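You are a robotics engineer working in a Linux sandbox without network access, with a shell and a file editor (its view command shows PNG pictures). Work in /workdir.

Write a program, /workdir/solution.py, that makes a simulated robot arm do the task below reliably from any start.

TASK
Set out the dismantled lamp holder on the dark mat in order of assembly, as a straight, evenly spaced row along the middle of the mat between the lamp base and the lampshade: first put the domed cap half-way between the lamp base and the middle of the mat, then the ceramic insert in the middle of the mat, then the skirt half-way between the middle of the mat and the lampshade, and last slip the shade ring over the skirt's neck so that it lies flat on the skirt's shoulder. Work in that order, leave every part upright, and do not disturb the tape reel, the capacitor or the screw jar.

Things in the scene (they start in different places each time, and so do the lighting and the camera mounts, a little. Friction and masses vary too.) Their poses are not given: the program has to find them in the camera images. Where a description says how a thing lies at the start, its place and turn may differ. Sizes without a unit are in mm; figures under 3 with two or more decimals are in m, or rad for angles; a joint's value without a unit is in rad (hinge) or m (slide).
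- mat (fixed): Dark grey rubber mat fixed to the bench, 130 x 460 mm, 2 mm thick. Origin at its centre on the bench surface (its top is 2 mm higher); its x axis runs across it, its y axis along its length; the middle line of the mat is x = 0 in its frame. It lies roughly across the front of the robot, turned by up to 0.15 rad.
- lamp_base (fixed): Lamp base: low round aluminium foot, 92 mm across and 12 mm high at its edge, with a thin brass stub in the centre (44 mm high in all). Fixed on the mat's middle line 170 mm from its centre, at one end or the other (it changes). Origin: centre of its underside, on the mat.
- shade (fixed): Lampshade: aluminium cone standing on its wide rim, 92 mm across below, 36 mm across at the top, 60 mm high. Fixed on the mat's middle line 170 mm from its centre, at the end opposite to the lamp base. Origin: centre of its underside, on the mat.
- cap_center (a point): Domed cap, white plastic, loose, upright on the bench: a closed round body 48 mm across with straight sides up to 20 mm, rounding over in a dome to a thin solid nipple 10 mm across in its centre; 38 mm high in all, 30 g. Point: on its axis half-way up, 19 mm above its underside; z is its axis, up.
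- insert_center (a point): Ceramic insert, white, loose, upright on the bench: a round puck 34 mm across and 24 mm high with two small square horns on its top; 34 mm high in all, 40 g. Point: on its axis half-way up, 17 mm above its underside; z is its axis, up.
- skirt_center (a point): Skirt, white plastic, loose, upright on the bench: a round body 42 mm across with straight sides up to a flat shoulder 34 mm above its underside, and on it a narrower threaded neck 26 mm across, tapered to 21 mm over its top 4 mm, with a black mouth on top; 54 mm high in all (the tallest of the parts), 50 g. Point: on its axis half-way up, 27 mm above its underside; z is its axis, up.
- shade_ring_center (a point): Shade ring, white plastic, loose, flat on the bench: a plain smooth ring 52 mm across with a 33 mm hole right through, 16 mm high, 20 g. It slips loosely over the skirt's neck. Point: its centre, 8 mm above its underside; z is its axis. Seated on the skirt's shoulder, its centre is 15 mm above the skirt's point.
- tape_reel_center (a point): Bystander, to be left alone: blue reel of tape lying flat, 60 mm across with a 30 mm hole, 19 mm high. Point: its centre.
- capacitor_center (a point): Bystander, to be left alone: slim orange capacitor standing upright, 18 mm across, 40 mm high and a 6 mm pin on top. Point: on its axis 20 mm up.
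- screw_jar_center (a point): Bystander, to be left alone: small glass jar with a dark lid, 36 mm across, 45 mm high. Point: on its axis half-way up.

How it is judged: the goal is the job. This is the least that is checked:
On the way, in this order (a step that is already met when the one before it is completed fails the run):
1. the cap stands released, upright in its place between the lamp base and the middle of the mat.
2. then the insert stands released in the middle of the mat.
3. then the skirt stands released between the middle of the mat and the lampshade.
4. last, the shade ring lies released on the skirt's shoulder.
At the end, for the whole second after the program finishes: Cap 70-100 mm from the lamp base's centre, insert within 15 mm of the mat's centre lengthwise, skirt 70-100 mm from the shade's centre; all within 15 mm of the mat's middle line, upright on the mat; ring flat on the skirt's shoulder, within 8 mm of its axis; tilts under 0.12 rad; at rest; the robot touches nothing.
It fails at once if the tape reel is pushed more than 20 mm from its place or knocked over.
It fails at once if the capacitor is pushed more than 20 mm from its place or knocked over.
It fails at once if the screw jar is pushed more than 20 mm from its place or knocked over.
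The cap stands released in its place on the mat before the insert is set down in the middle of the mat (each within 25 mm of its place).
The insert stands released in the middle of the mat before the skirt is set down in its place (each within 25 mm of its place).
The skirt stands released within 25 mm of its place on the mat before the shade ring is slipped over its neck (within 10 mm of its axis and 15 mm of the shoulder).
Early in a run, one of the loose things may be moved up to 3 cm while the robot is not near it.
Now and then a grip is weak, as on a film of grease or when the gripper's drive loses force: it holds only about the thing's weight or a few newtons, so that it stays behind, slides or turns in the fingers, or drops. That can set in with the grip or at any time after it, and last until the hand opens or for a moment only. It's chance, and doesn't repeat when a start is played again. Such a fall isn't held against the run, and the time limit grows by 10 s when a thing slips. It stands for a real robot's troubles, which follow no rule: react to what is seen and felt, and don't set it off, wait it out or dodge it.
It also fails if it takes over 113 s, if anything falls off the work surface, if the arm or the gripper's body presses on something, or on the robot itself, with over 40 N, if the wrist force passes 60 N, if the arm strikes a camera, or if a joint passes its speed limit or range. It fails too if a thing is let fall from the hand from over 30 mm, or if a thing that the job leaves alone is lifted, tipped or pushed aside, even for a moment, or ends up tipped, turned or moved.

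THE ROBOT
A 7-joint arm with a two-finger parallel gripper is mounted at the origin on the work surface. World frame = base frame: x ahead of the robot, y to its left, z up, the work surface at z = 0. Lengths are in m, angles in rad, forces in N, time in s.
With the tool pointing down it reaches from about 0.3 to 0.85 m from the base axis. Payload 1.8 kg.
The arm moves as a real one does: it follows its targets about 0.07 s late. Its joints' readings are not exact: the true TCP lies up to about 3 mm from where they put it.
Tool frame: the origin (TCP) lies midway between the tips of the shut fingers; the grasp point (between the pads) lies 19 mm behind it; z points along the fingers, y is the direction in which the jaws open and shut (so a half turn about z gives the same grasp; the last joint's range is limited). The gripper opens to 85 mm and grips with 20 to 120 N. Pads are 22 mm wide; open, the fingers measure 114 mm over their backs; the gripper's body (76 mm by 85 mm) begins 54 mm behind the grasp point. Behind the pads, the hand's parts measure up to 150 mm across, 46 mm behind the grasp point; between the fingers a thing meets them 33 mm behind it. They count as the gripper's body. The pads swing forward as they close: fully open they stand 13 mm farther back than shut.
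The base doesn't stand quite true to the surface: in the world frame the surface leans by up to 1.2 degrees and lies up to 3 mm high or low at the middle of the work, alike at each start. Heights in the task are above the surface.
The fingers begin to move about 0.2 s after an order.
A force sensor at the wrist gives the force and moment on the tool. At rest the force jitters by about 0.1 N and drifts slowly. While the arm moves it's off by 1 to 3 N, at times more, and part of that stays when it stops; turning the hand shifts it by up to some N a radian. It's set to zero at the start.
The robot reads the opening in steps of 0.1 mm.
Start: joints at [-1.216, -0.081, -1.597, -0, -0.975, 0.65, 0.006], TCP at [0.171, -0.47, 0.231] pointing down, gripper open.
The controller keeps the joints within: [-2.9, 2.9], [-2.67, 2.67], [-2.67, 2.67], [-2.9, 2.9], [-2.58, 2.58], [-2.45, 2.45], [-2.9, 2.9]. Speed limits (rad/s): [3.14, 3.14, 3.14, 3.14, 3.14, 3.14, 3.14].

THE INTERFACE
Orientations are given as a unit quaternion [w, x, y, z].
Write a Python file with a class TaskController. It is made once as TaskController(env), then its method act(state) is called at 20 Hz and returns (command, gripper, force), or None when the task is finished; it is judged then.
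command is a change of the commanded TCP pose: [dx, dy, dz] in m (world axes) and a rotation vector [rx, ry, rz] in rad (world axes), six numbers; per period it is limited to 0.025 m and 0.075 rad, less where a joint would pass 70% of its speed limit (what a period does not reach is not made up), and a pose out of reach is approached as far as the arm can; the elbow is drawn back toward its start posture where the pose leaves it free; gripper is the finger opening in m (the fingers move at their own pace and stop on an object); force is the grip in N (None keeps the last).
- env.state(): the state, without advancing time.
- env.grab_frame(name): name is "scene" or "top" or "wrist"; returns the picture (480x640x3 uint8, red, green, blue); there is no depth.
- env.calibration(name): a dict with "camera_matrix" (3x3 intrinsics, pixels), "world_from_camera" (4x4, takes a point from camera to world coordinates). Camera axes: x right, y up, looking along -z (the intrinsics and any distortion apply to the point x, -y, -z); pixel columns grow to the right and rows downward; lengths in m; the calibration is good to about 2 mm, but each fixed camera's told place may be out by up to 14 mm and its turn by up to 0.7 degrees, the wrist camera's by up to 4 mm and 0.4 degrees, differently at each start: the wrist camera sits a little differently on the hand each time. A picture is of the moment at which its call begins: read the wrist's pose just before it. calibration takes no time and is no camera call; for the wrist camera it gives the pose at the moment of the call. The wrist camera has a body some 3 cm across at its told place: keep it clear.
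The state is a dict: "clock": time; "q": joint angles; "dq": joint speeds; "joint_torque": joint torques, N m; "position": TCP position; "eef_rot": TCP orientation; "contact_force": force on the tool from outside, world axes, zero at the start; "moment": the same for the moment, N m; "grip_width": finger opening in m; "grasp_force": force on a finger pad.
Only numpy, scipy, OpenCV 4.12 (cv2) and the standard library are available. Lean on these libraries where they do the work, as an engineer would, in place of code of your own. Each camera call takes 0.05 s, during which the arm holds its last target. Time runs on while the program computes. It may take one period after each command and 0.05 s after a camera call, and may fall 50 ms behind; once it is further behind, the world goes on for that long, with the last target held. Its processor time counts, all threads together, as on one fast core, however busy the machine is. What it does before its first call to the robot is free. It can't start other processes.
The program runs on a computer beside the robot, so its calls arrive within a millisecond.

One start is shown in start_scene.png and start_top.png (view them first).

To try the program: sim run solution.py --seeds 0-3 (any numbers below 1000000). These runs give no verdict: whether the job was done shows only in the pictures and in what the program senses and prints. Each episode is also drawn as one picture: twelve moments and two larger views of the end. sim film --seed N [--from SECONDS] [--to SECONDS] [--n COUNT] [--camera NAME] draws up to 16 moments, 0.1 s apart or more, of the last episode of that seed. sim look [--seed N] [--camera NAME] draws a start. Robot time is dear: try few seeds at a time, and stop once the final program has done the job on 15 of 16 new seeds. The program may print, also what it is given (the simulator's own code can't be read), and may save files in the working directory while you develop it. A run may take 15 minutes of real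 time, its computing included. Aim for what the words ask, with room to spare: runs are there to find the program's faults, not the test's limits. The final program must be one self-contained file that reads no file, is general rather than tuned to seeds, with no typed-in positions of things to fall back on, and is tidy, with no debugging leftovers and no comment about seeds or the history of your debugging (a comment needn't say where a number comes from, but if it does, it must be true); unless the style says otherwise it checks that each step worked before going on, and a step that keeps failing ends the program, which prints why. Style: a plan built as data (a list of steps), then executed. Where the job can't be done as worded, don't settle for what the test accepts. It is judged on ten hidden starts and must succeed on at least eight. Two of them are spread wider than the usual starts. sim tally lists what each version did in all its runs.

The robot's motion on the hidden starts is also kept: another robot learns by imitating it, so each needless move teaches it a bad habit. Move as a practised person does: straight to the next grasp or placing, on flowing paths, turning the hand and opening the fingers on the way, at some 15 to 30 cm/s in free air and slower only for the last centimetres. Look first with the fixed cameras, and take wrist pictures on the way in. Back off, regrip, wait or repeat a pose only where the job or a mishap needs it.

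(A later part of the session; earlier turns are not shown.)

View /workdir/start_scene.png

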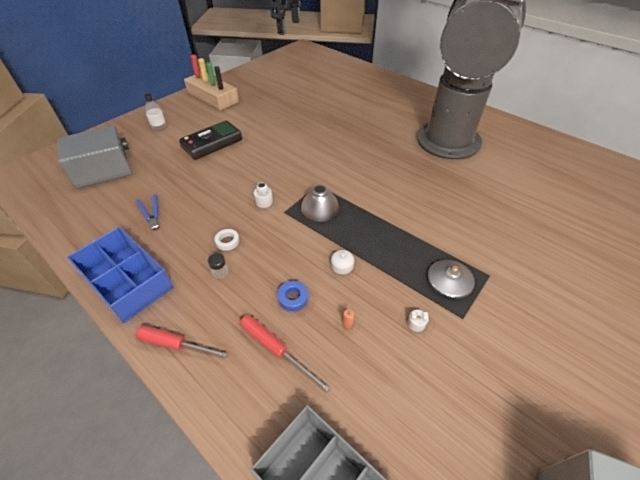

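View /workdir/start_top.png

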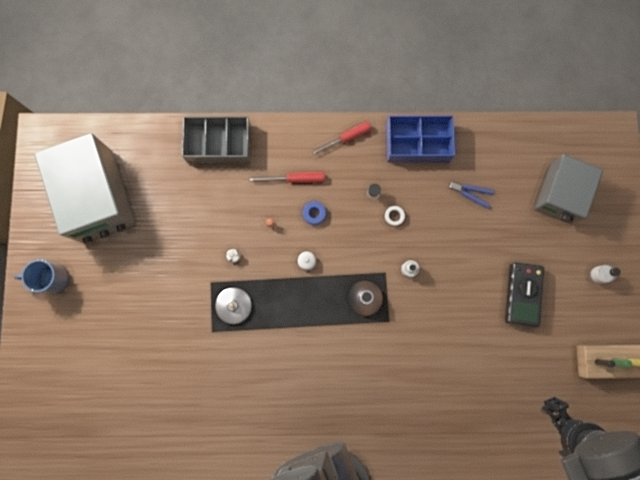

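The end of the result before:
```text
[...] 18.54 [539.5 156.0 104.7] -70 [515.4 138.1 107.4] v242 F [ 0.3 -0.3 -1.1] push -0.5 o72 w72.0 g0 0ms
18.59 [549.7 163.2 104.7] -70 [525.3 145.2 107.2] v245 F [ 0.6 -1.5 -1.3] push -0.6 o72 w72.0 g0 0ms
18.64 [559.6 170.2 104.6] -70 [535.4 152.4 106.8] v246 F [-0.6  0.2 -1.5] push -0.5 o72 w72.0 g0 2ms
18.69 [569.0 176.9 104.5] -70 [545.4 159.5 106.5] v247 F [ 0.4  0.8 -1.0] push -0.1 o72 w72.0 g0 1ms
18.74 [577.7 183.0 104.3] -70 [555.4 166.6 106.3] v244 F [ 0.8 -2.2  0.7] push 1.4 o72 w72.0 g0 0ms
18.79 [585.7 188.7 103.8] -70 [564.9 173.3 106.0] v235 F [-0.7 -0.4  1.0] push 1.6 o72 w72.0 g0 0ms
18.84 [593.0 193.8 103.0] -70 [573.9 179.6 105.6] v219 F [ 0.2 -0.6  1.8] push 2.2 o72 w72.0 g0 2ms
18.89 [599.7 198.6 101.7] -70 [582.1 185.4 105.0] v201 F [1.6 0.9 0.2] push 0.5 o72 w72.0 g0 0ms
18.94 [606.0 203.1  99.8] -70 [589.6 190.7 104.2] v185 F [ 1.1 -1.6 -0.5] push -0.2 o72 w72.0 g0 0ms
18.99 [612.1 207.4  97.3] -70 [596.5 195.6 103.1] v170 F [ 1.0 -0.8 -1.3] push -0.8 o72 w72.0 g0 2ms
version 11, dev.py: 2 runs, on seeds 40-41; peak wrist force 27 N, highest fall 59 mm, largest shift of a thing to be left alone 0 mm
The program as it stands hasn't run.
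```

```bash
cd /workdir && python3 - <<'P'
import ast,re
s=open('solution.py').read(); t=ast.parse(s)
print('lines',s.count('\n'),'max',max(map(len,s.splitlines())))
names=set()
for n in ast.walk(t):
    if isinstance(n,(ast.FunctionDef,ast.ClassDef)): names.add(n.name)
    if isinstance(n,ast.alias): names.add((n.asname or n.name).split('.')[0])
    if isinstance(n,ast.Name) and isinstance(n.ctx,ast.Store): names.add(n.id)
    if isinstance(n,ast.Attribute) and isinstance(n.ctx,ast.Store): names.add(n.attr)
print('used once:',[n for n in names if len(re.findall(r'\b'+n+r'\b',s))<2])
print(re.findall(r'.*(?:seed|debug|TODO|open\(|pickle).*',s))
P
md5sum solution.py; sim run solution.py --seeds 100-103
```

```text
lines 1374 max 115
used once: ['__matmul__', 'act', 'TaskController']
[]
66899c4343553d706438485167612ce3  solution.py
seed 100: ran (26.56 s, 0.31 s of it while the program computed)
  peaks (forces smoothed over 0.04 s; joint_speed as a share of its limit): {'wrist_N': 16.62, 'joint_speed': 0.26}
  printed:
    done: the row is laid out and the ring is seated
seed 101: ran (26.07 s, 0.23 s of it while the program computed)
  peaks (forces smoothed over 0.04 s; joint_speed as a share of its limit): {'wrist_N': 17.98, 'joint_speed': 0.24}
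  printed:
    done: the row is laid out and the ring is seated
seed 102: ran (27.71 s, 0.21 s of it while the program computed)
  peaks (forces smoothed over 0.04 s; joint_speed as a share of its limit): {'wrist_N': 14.57, 'joint_speed': 0.23}
  printed:
    done: the row is laid out and the ring is seated
seed 103: ran (27.68 s, 0.18 s of it while the program computed)
  peaks (forces smoothed over 0.04 s; joint_speed as a share of its limit): {'wrist_N': 8.86, 'joint_speed': 0.27}
  printed:
    done: the row is laid out and the ring is seated
seed 100 drawn, picture: /workdir/pics/film_67_100.png
seed 101 drawn, picture: /workdir/pics/film_67_101.png
seed 102 drawn, picture: /workdir/pics/film_67_102.png
seed 103 drawn, picture: /workdir/pics/film_67_103.png
4 run
```

View /workdir/pics/film_67_100.png

```bash
cd /workdir && cat > ends.py <<'P'
import sys,glob,cv2,numpy as np
rows=[]
for a in sys.argv[1:]:
    f=sorted(glob.glob(f'pics/film_*_{a}.png'),key=lambda f:int(f.split('_')[1]))[-1]
    im=cv2.imread(f)
    first=cv2.resize(im[0:225,0:300],(480,360),interpolation=cv2.INTER_CUBIC)
    last=cv2.resize(im[450:675,900:1200],(480,360),interpolation=cv2.INTER_CUBIC)
    w=cv2.resize(im[675:,0:600],(480,360),interpolation=cv2.INTER_AREA); t=cv2.resize(im[675:,600:],(480,360),interpolation=cv2.INTER_AREA)
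    r=np.hstack([first,last,w,t]); cv2.putText(r,a,(400,30),0,1,(0,255,0),2); rows.append(r)
cv2.imwrite('pics/ends.png',np.vstack(rows))
P
python3 ends.py 100 101 102 103
```

View /workdir/pics/ends.png

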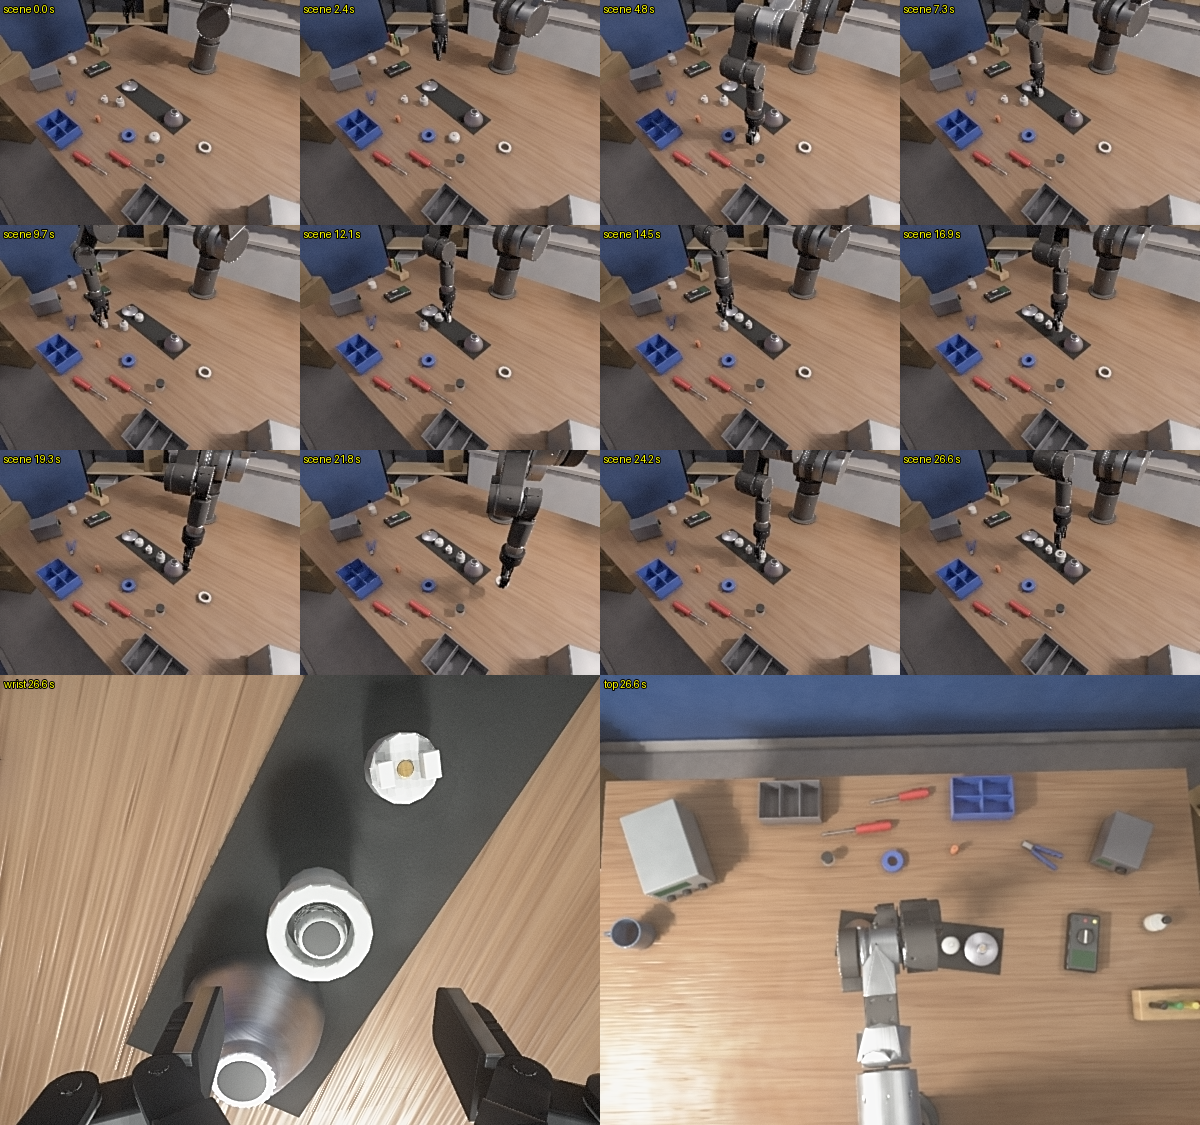

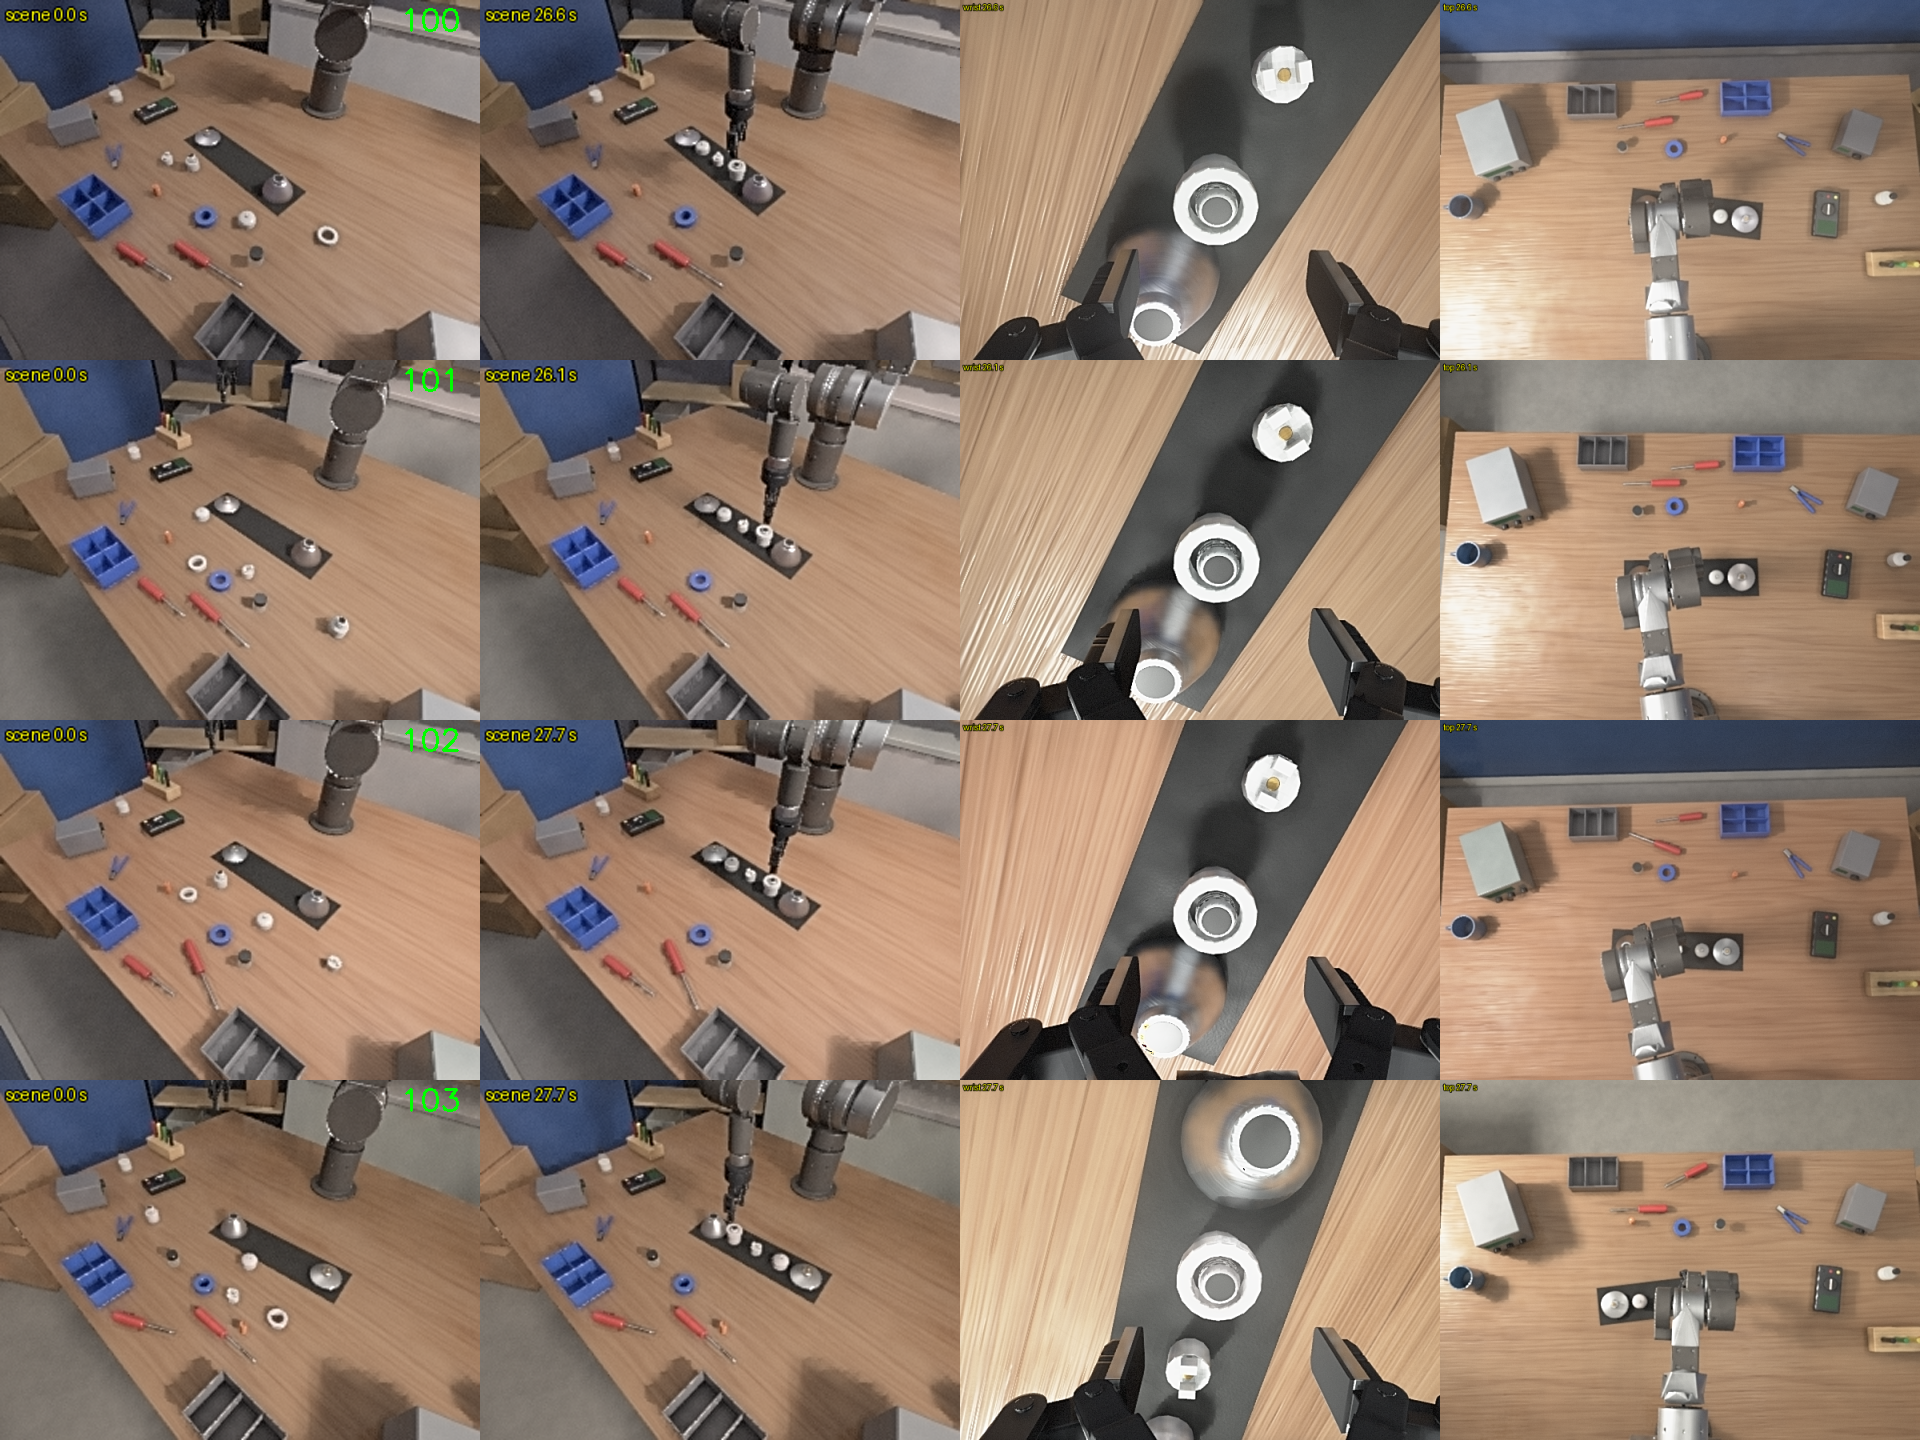

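```bash
cd /workdir && sim run solution.py --seeds 104-107 | grep -v drawn; python3 ends.py 104 105 106 107
```

View /workdir/pics/ends.png

```text
seed 104: ran (26.07 s, 0.22 s of it while the program computed)
  peaks (forces smoothed over 0.04 s; joint_speed as a share of its limit): {'wrist_N': 16.1, 'joint_speed': 0.25}
  printed:
    done: the row is laid out and the ring is seated
seed 105: ran (27.68 s, 0.33 s of it while the program computed)
  peaks (forces smoothed over 0.04 s; joint_speed as a share of its limit): {'wrist_N': 11.84, 'joint_speed': 0.26}
  printed:
    done: the row is laid out and the ring is seated
seed 106: ran (26.02 s, 0.23 s of it while the program computed)
  peaks (forces smoothed over 0.04 s; joint_speed as a share of its limit): {'wrist_N': 10.73, 'joint_speed': 0.26}
  printed:
    done: the row is laid out and the ring is seated
seed 107: ran (26.02 s, 0.22 s of it while the program computed)
  peaks (forces smoothed over 0.04 s; joint_speed as a share of its limit): {'wrist_N': 15.45, 'joint_speed': 0.27}
  printed:
    done: the row is laid out and the ring is seated
4 run
```

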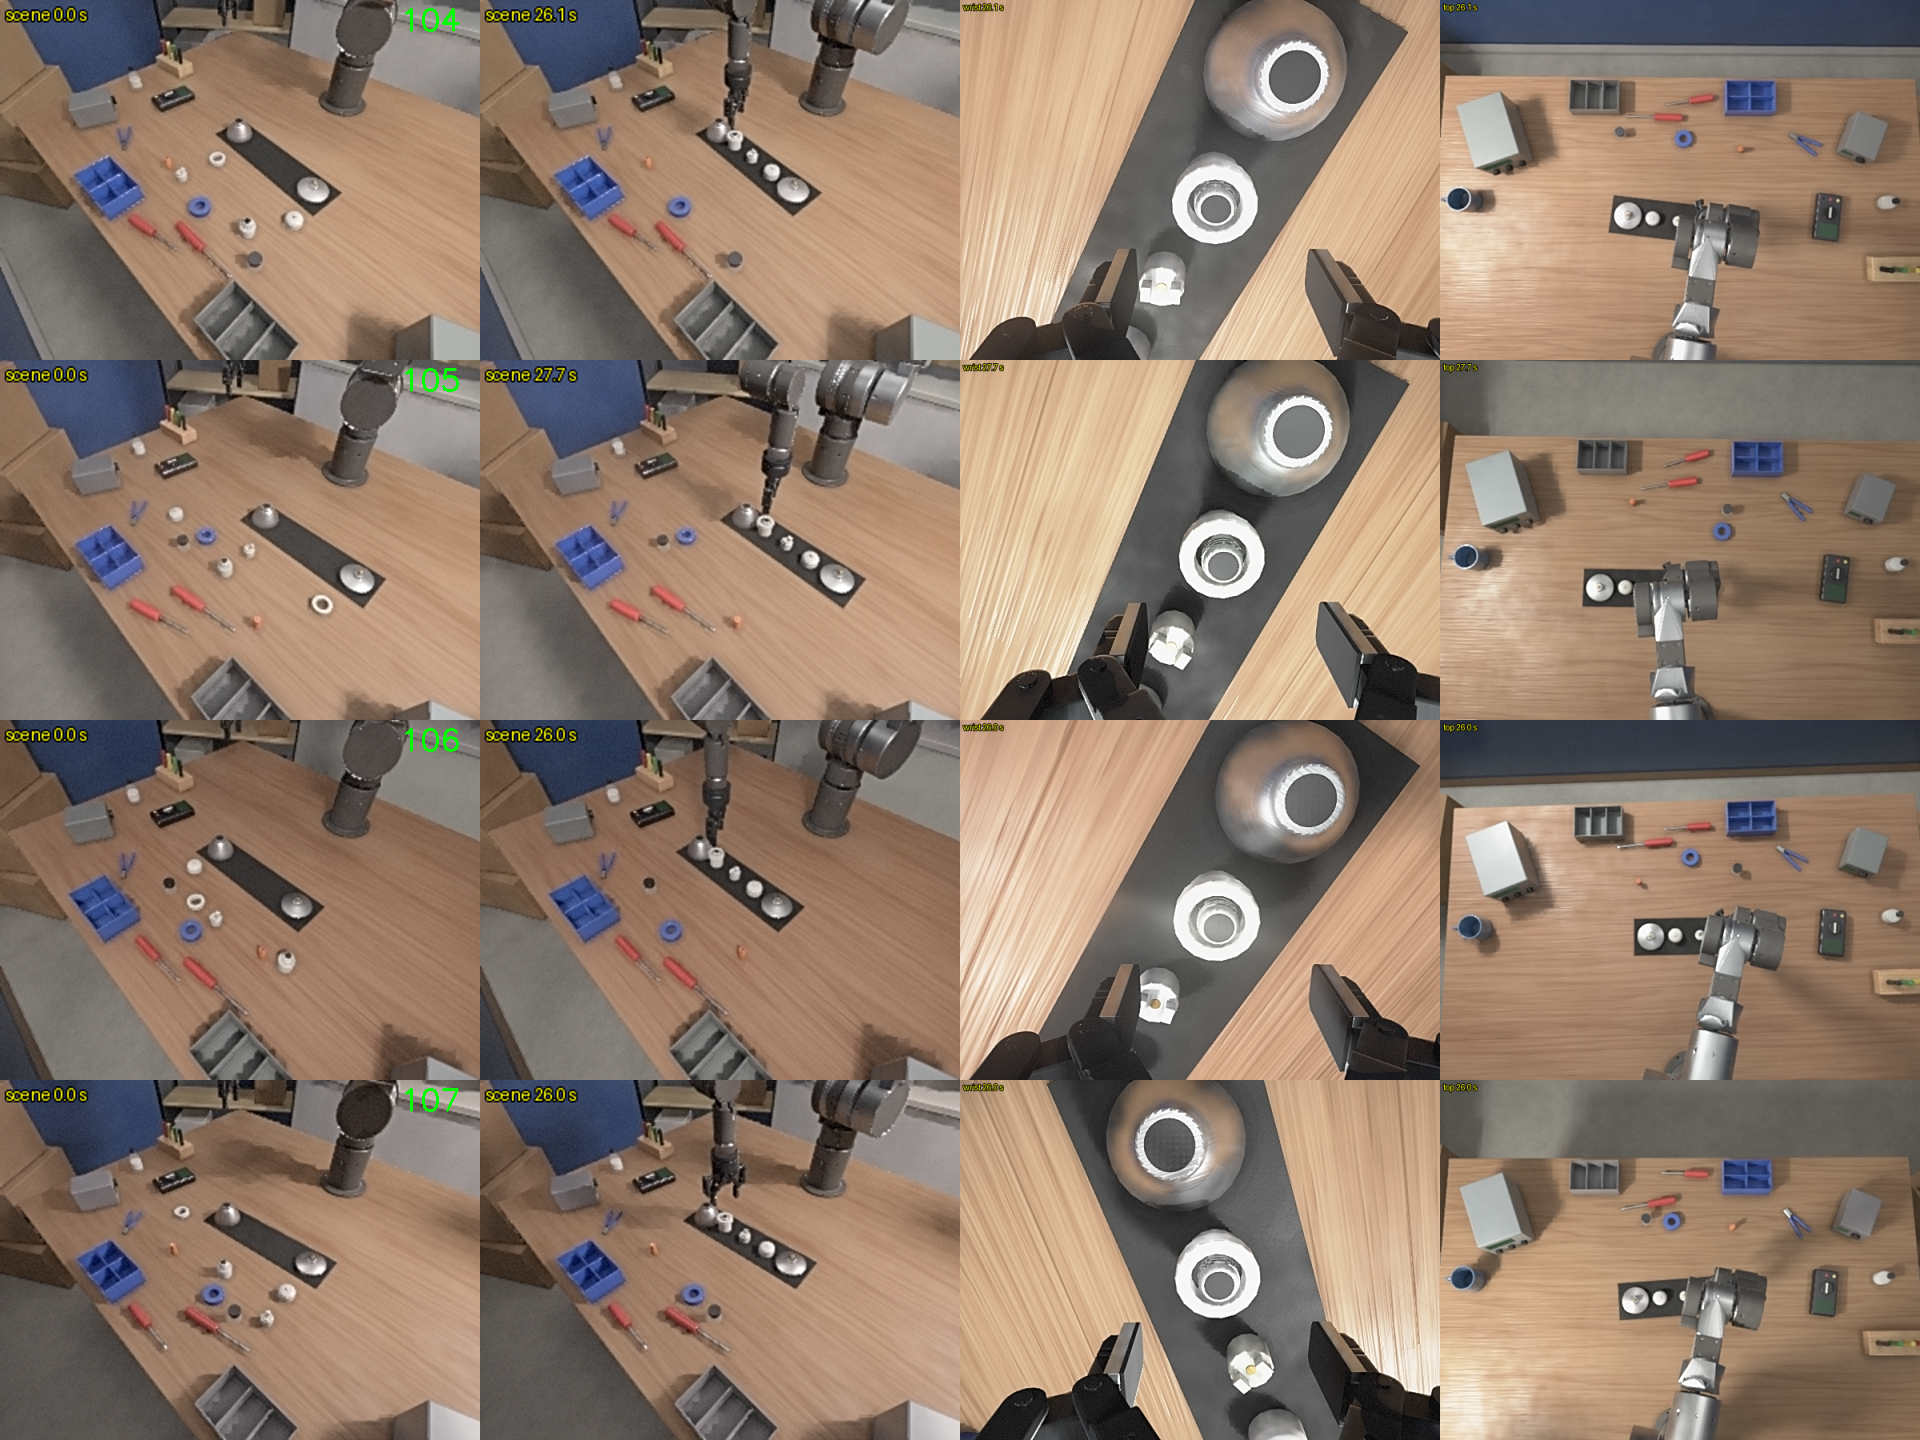

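```bash
cd /workdir && sim run solution.py --seeds 108-111 | grep -v drawn; python3 ends.py 108 109 110 111
```

View /workdir/pics/ends.png

```text
seed 108: ran (28.81 s, 0.21 s of it while the program computed)
  peaks (forces smoothed over 0.04 s; joint_speed as a share of its limit): {'wrist_N': 11.28, 'joint_speed': 0.25}
  printed:
    5.2 s: the cap has slipped out of the fingers
    done: the row is laid out and the ring is seated
seed 109: ran (25.87 s, 0.23 s of it while the program computed)
  peaks (forces smoothed over 0.04 s; joint_speed as a share of its limit): {'wrist_N': 10.48, 'joint_speed': 0.24}
  printed:
    done: the row is laid out and the ring is seated
seed 110: ran (28.1 s, 0.2 s of it while the program computed)
  peaks (forces smoothed over 0.04 s; joint_speed as a share of its limit): {'wrist_N': 8.81, 'joint_speed': 0.23}
  printed:
    done: the row is laid out and the ring is seated
seed 111: ran (28.64 s, 0.19 s of it while the program computed)
  peaks (forces smoothed over 0.04 s; joint_speed as a share of its limit): {'wrist_N': 12.11, 'joint_speed': 0.27}
  printed:
    done: the row is laid out and the ring is seated
4 run
```

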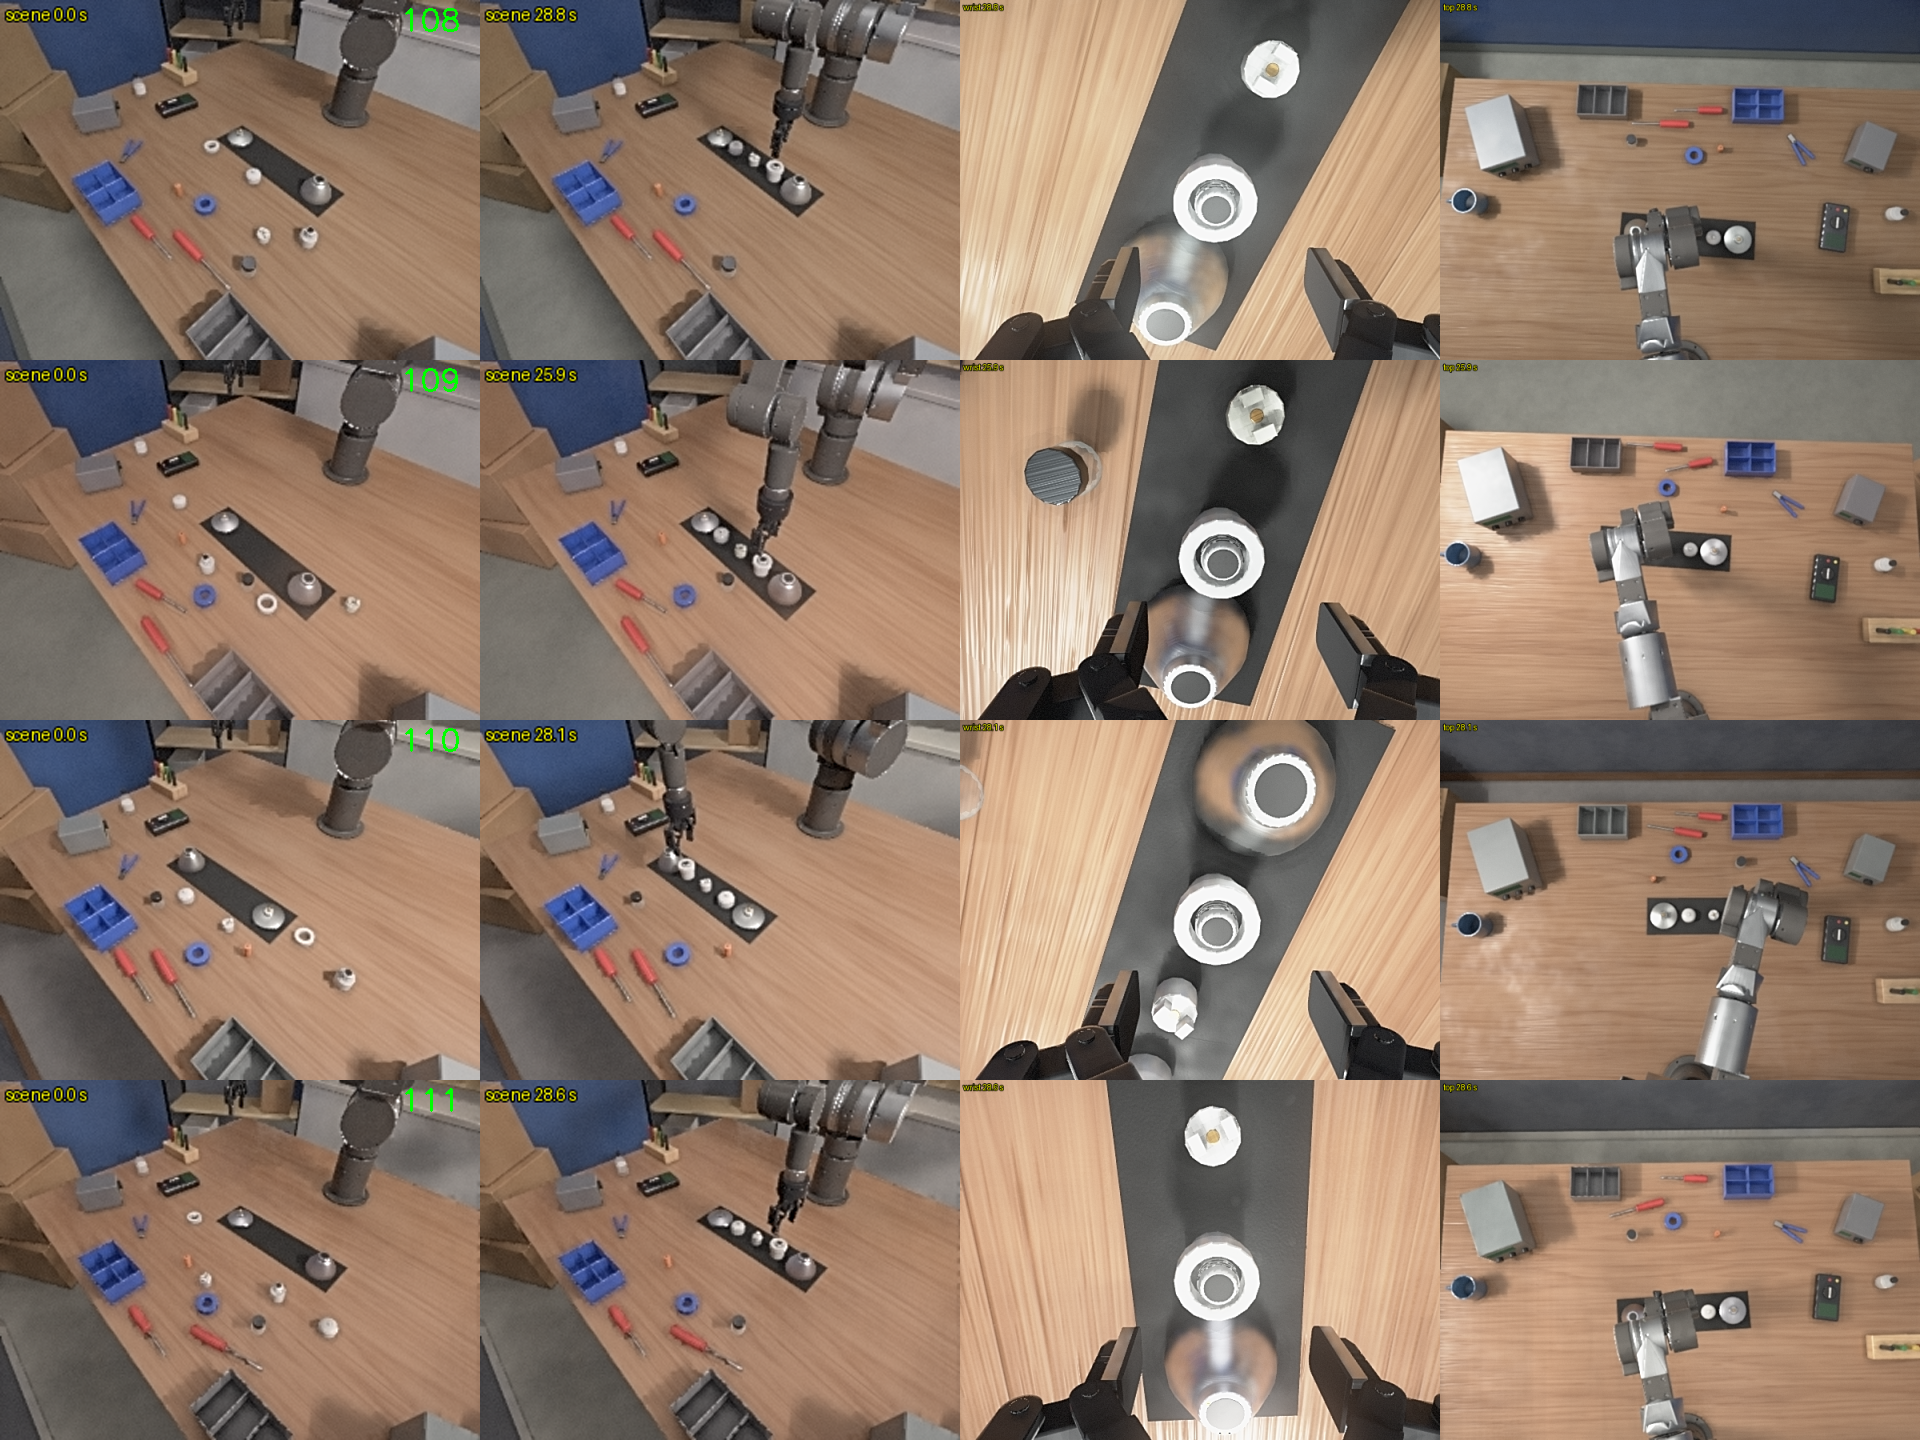

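```bash
cd /workdir && sim film --seed 108 --from 4.2 --to 8.7 --n 16 --camera wrist; sim run solution.py --seeds 112-115 | grep -v drawn; python3 ends.py 112 113 114 115; sim tally | tail -3
```

View /workdir/pics/ends.png

```text
picture: /workdir/pics/part_1_108.png
seed 112: ran (27.92 s, 0.22 s of it while the program computed)
  peaks (forces smoothed over 0.04 s; joint_speed as a share of its limit): {'wrist_N': 11.97, 'joint_speed': 0.37}
  printed:
    done: the row is laid out and the ring is seated
seed 113: ran (28.43 s, 0.23 s of it while the program computed)
  peaks (forces smoothed over 0.04 s; joint_speed as a share of its limit): {'wrist_N': 8.72, 'joint_speed': 0.22}
  printed:
    done: the row is laid out and the ring is seated
seed 114: ran (29.43 s, 0.23 s of it while the program computed)
  peaks (forces smoothed over 0.04 s; joint_speed as a share of its limit): {'wrist_N': 10.66, 'joint_speed': 0.28}
  printed:
    5.8 s: the cap has slipped out of the fingers
    done: the row is laid out and the ring is seated
seed 115: ran (27.07 s, 0.22 s of it while the program computed)
  peaks (forces smoothed over 0.04 s; joint_speed as a share of its limit): {'wrist_N': 10.94, 'joint_speed': 0.27}
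  printed:
    done: the row is laid out and the ring is seated
4 run
version 10, dev.py: 6 runs, on seeds 9,11,15,19,22,25; peak wrist force 16 N, highest fall 0 mm, largest shift of a thing to be left alone 0 mm
version 11, dev.py: 2 runs, on seeds 40-41; peak wrist force 27 N, highest fall 59 mm, largest shift of a thing to be left alone 0 mm
version 12, solution.py as it stands: 16 runs, on seeds 100-115; peak wrist force 18 N, highest fall 0 mm, largest shift of a thing to be left alone 0 mm
```

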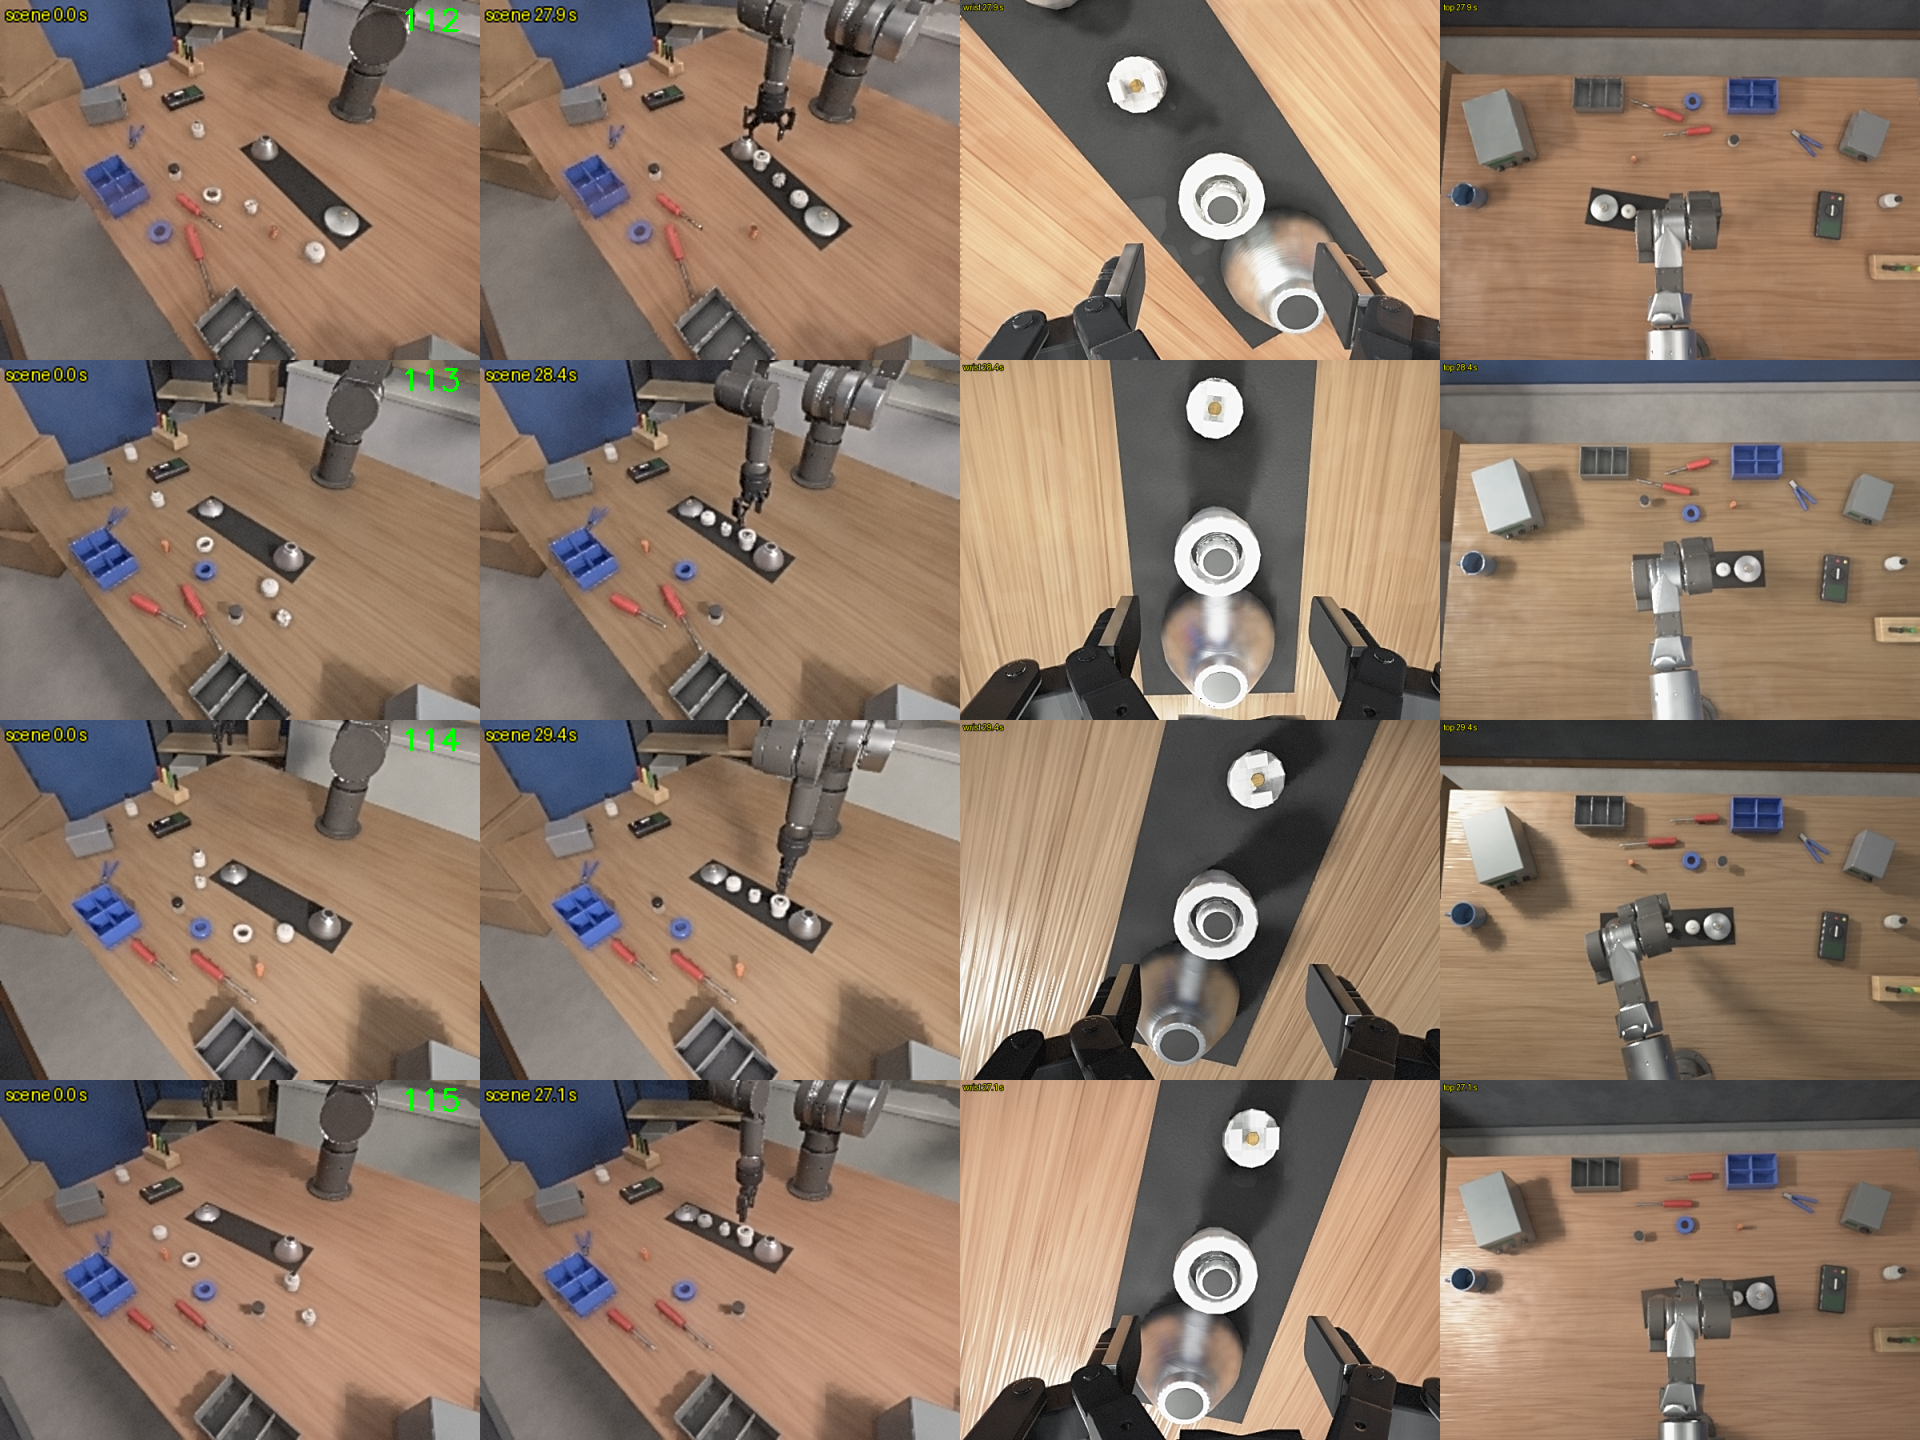

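```bash
cd /workdir && sim film --seed 114 --from 4.8 --to 9.3 --n 16 --camera wrist; md5sum solution.py; ls pics/part*; python3 -c "
import cv2,glob,numpy as np
a=[cv2.imread(sorted(glob.glob(f'pics/part_*_{s}.png'))[-1]) for s in (108,114)]
cv2.imwrite('pics/m.png',np.vstack(a))"
```

View /workdir/pics/m.png

```text
picture: /workdir/pics/part_2_114.png
66899c4343553d706438485167612ce3  solution.py
pics/part_0_23.png
pics/part_1_108.png
pics/part_2_114.png
```

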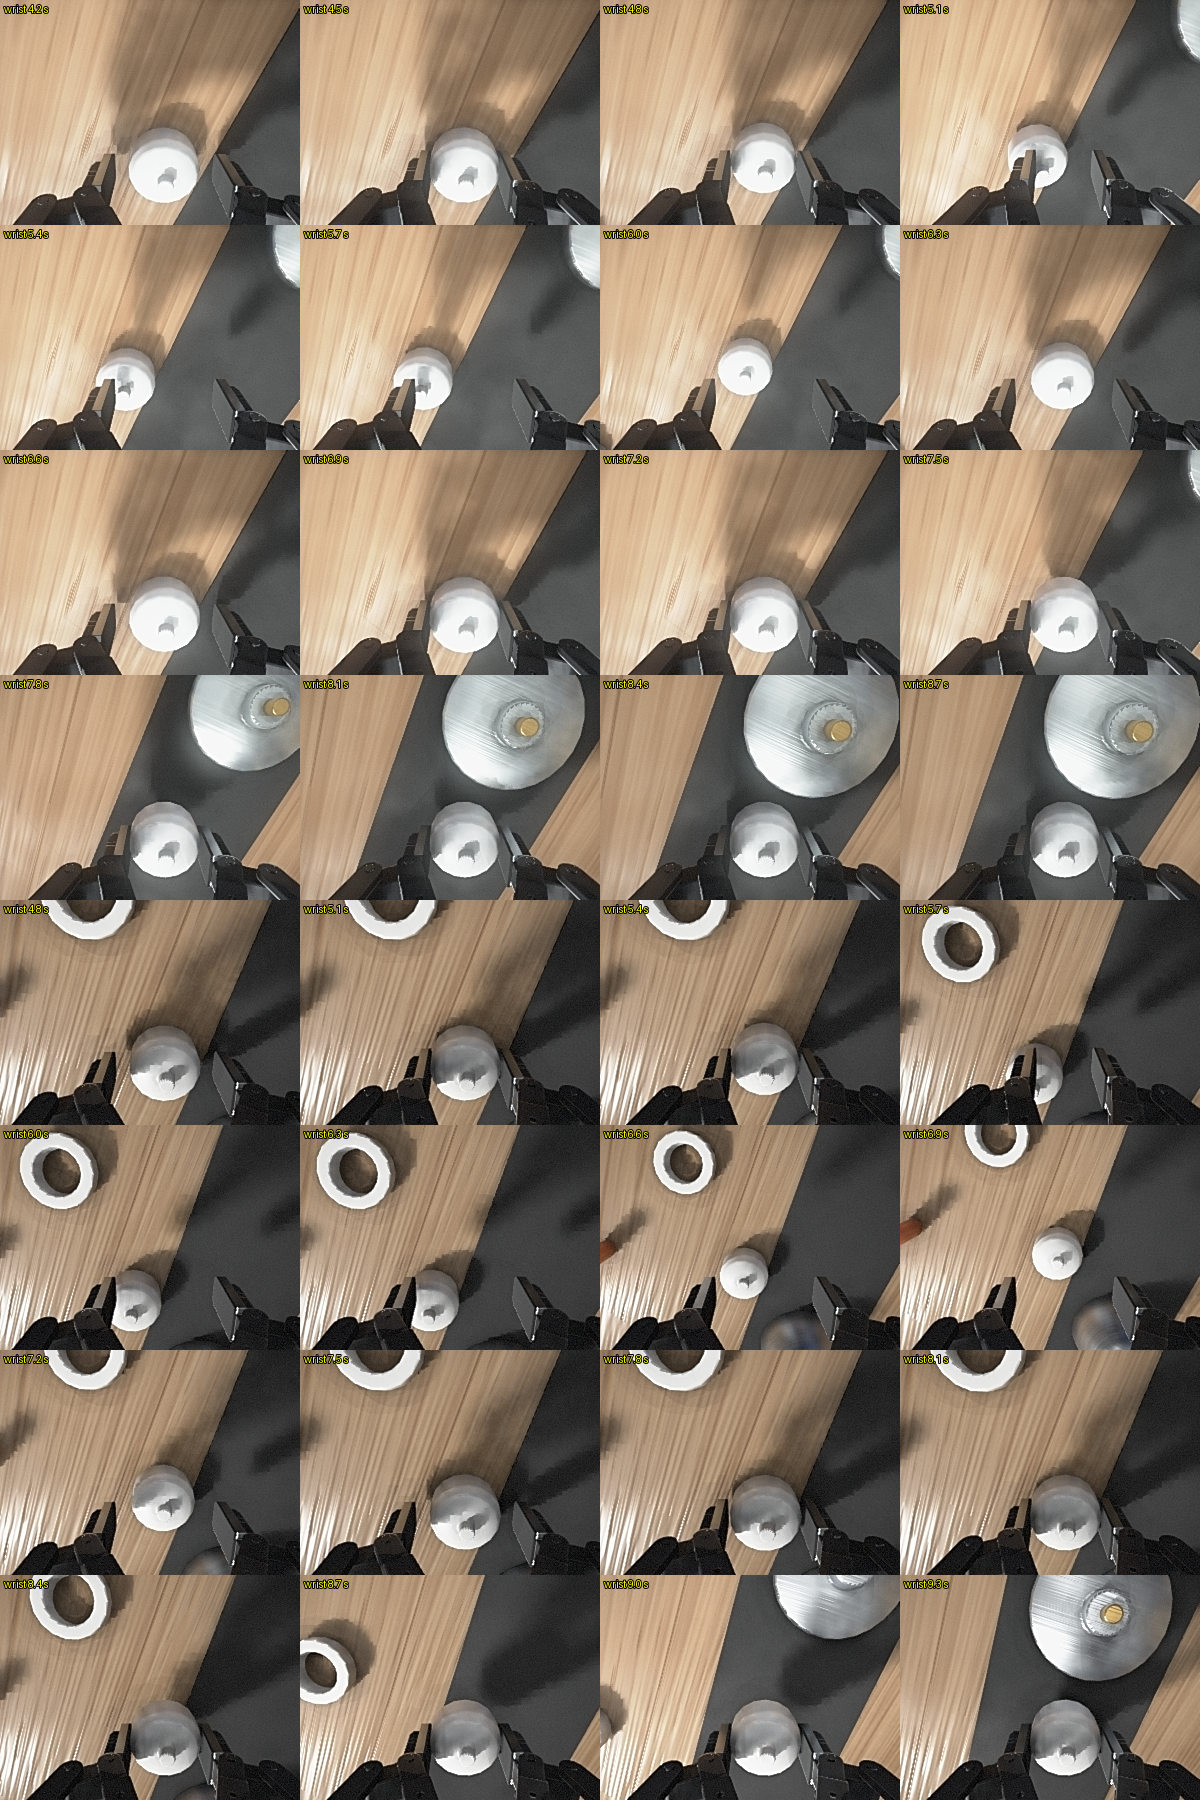

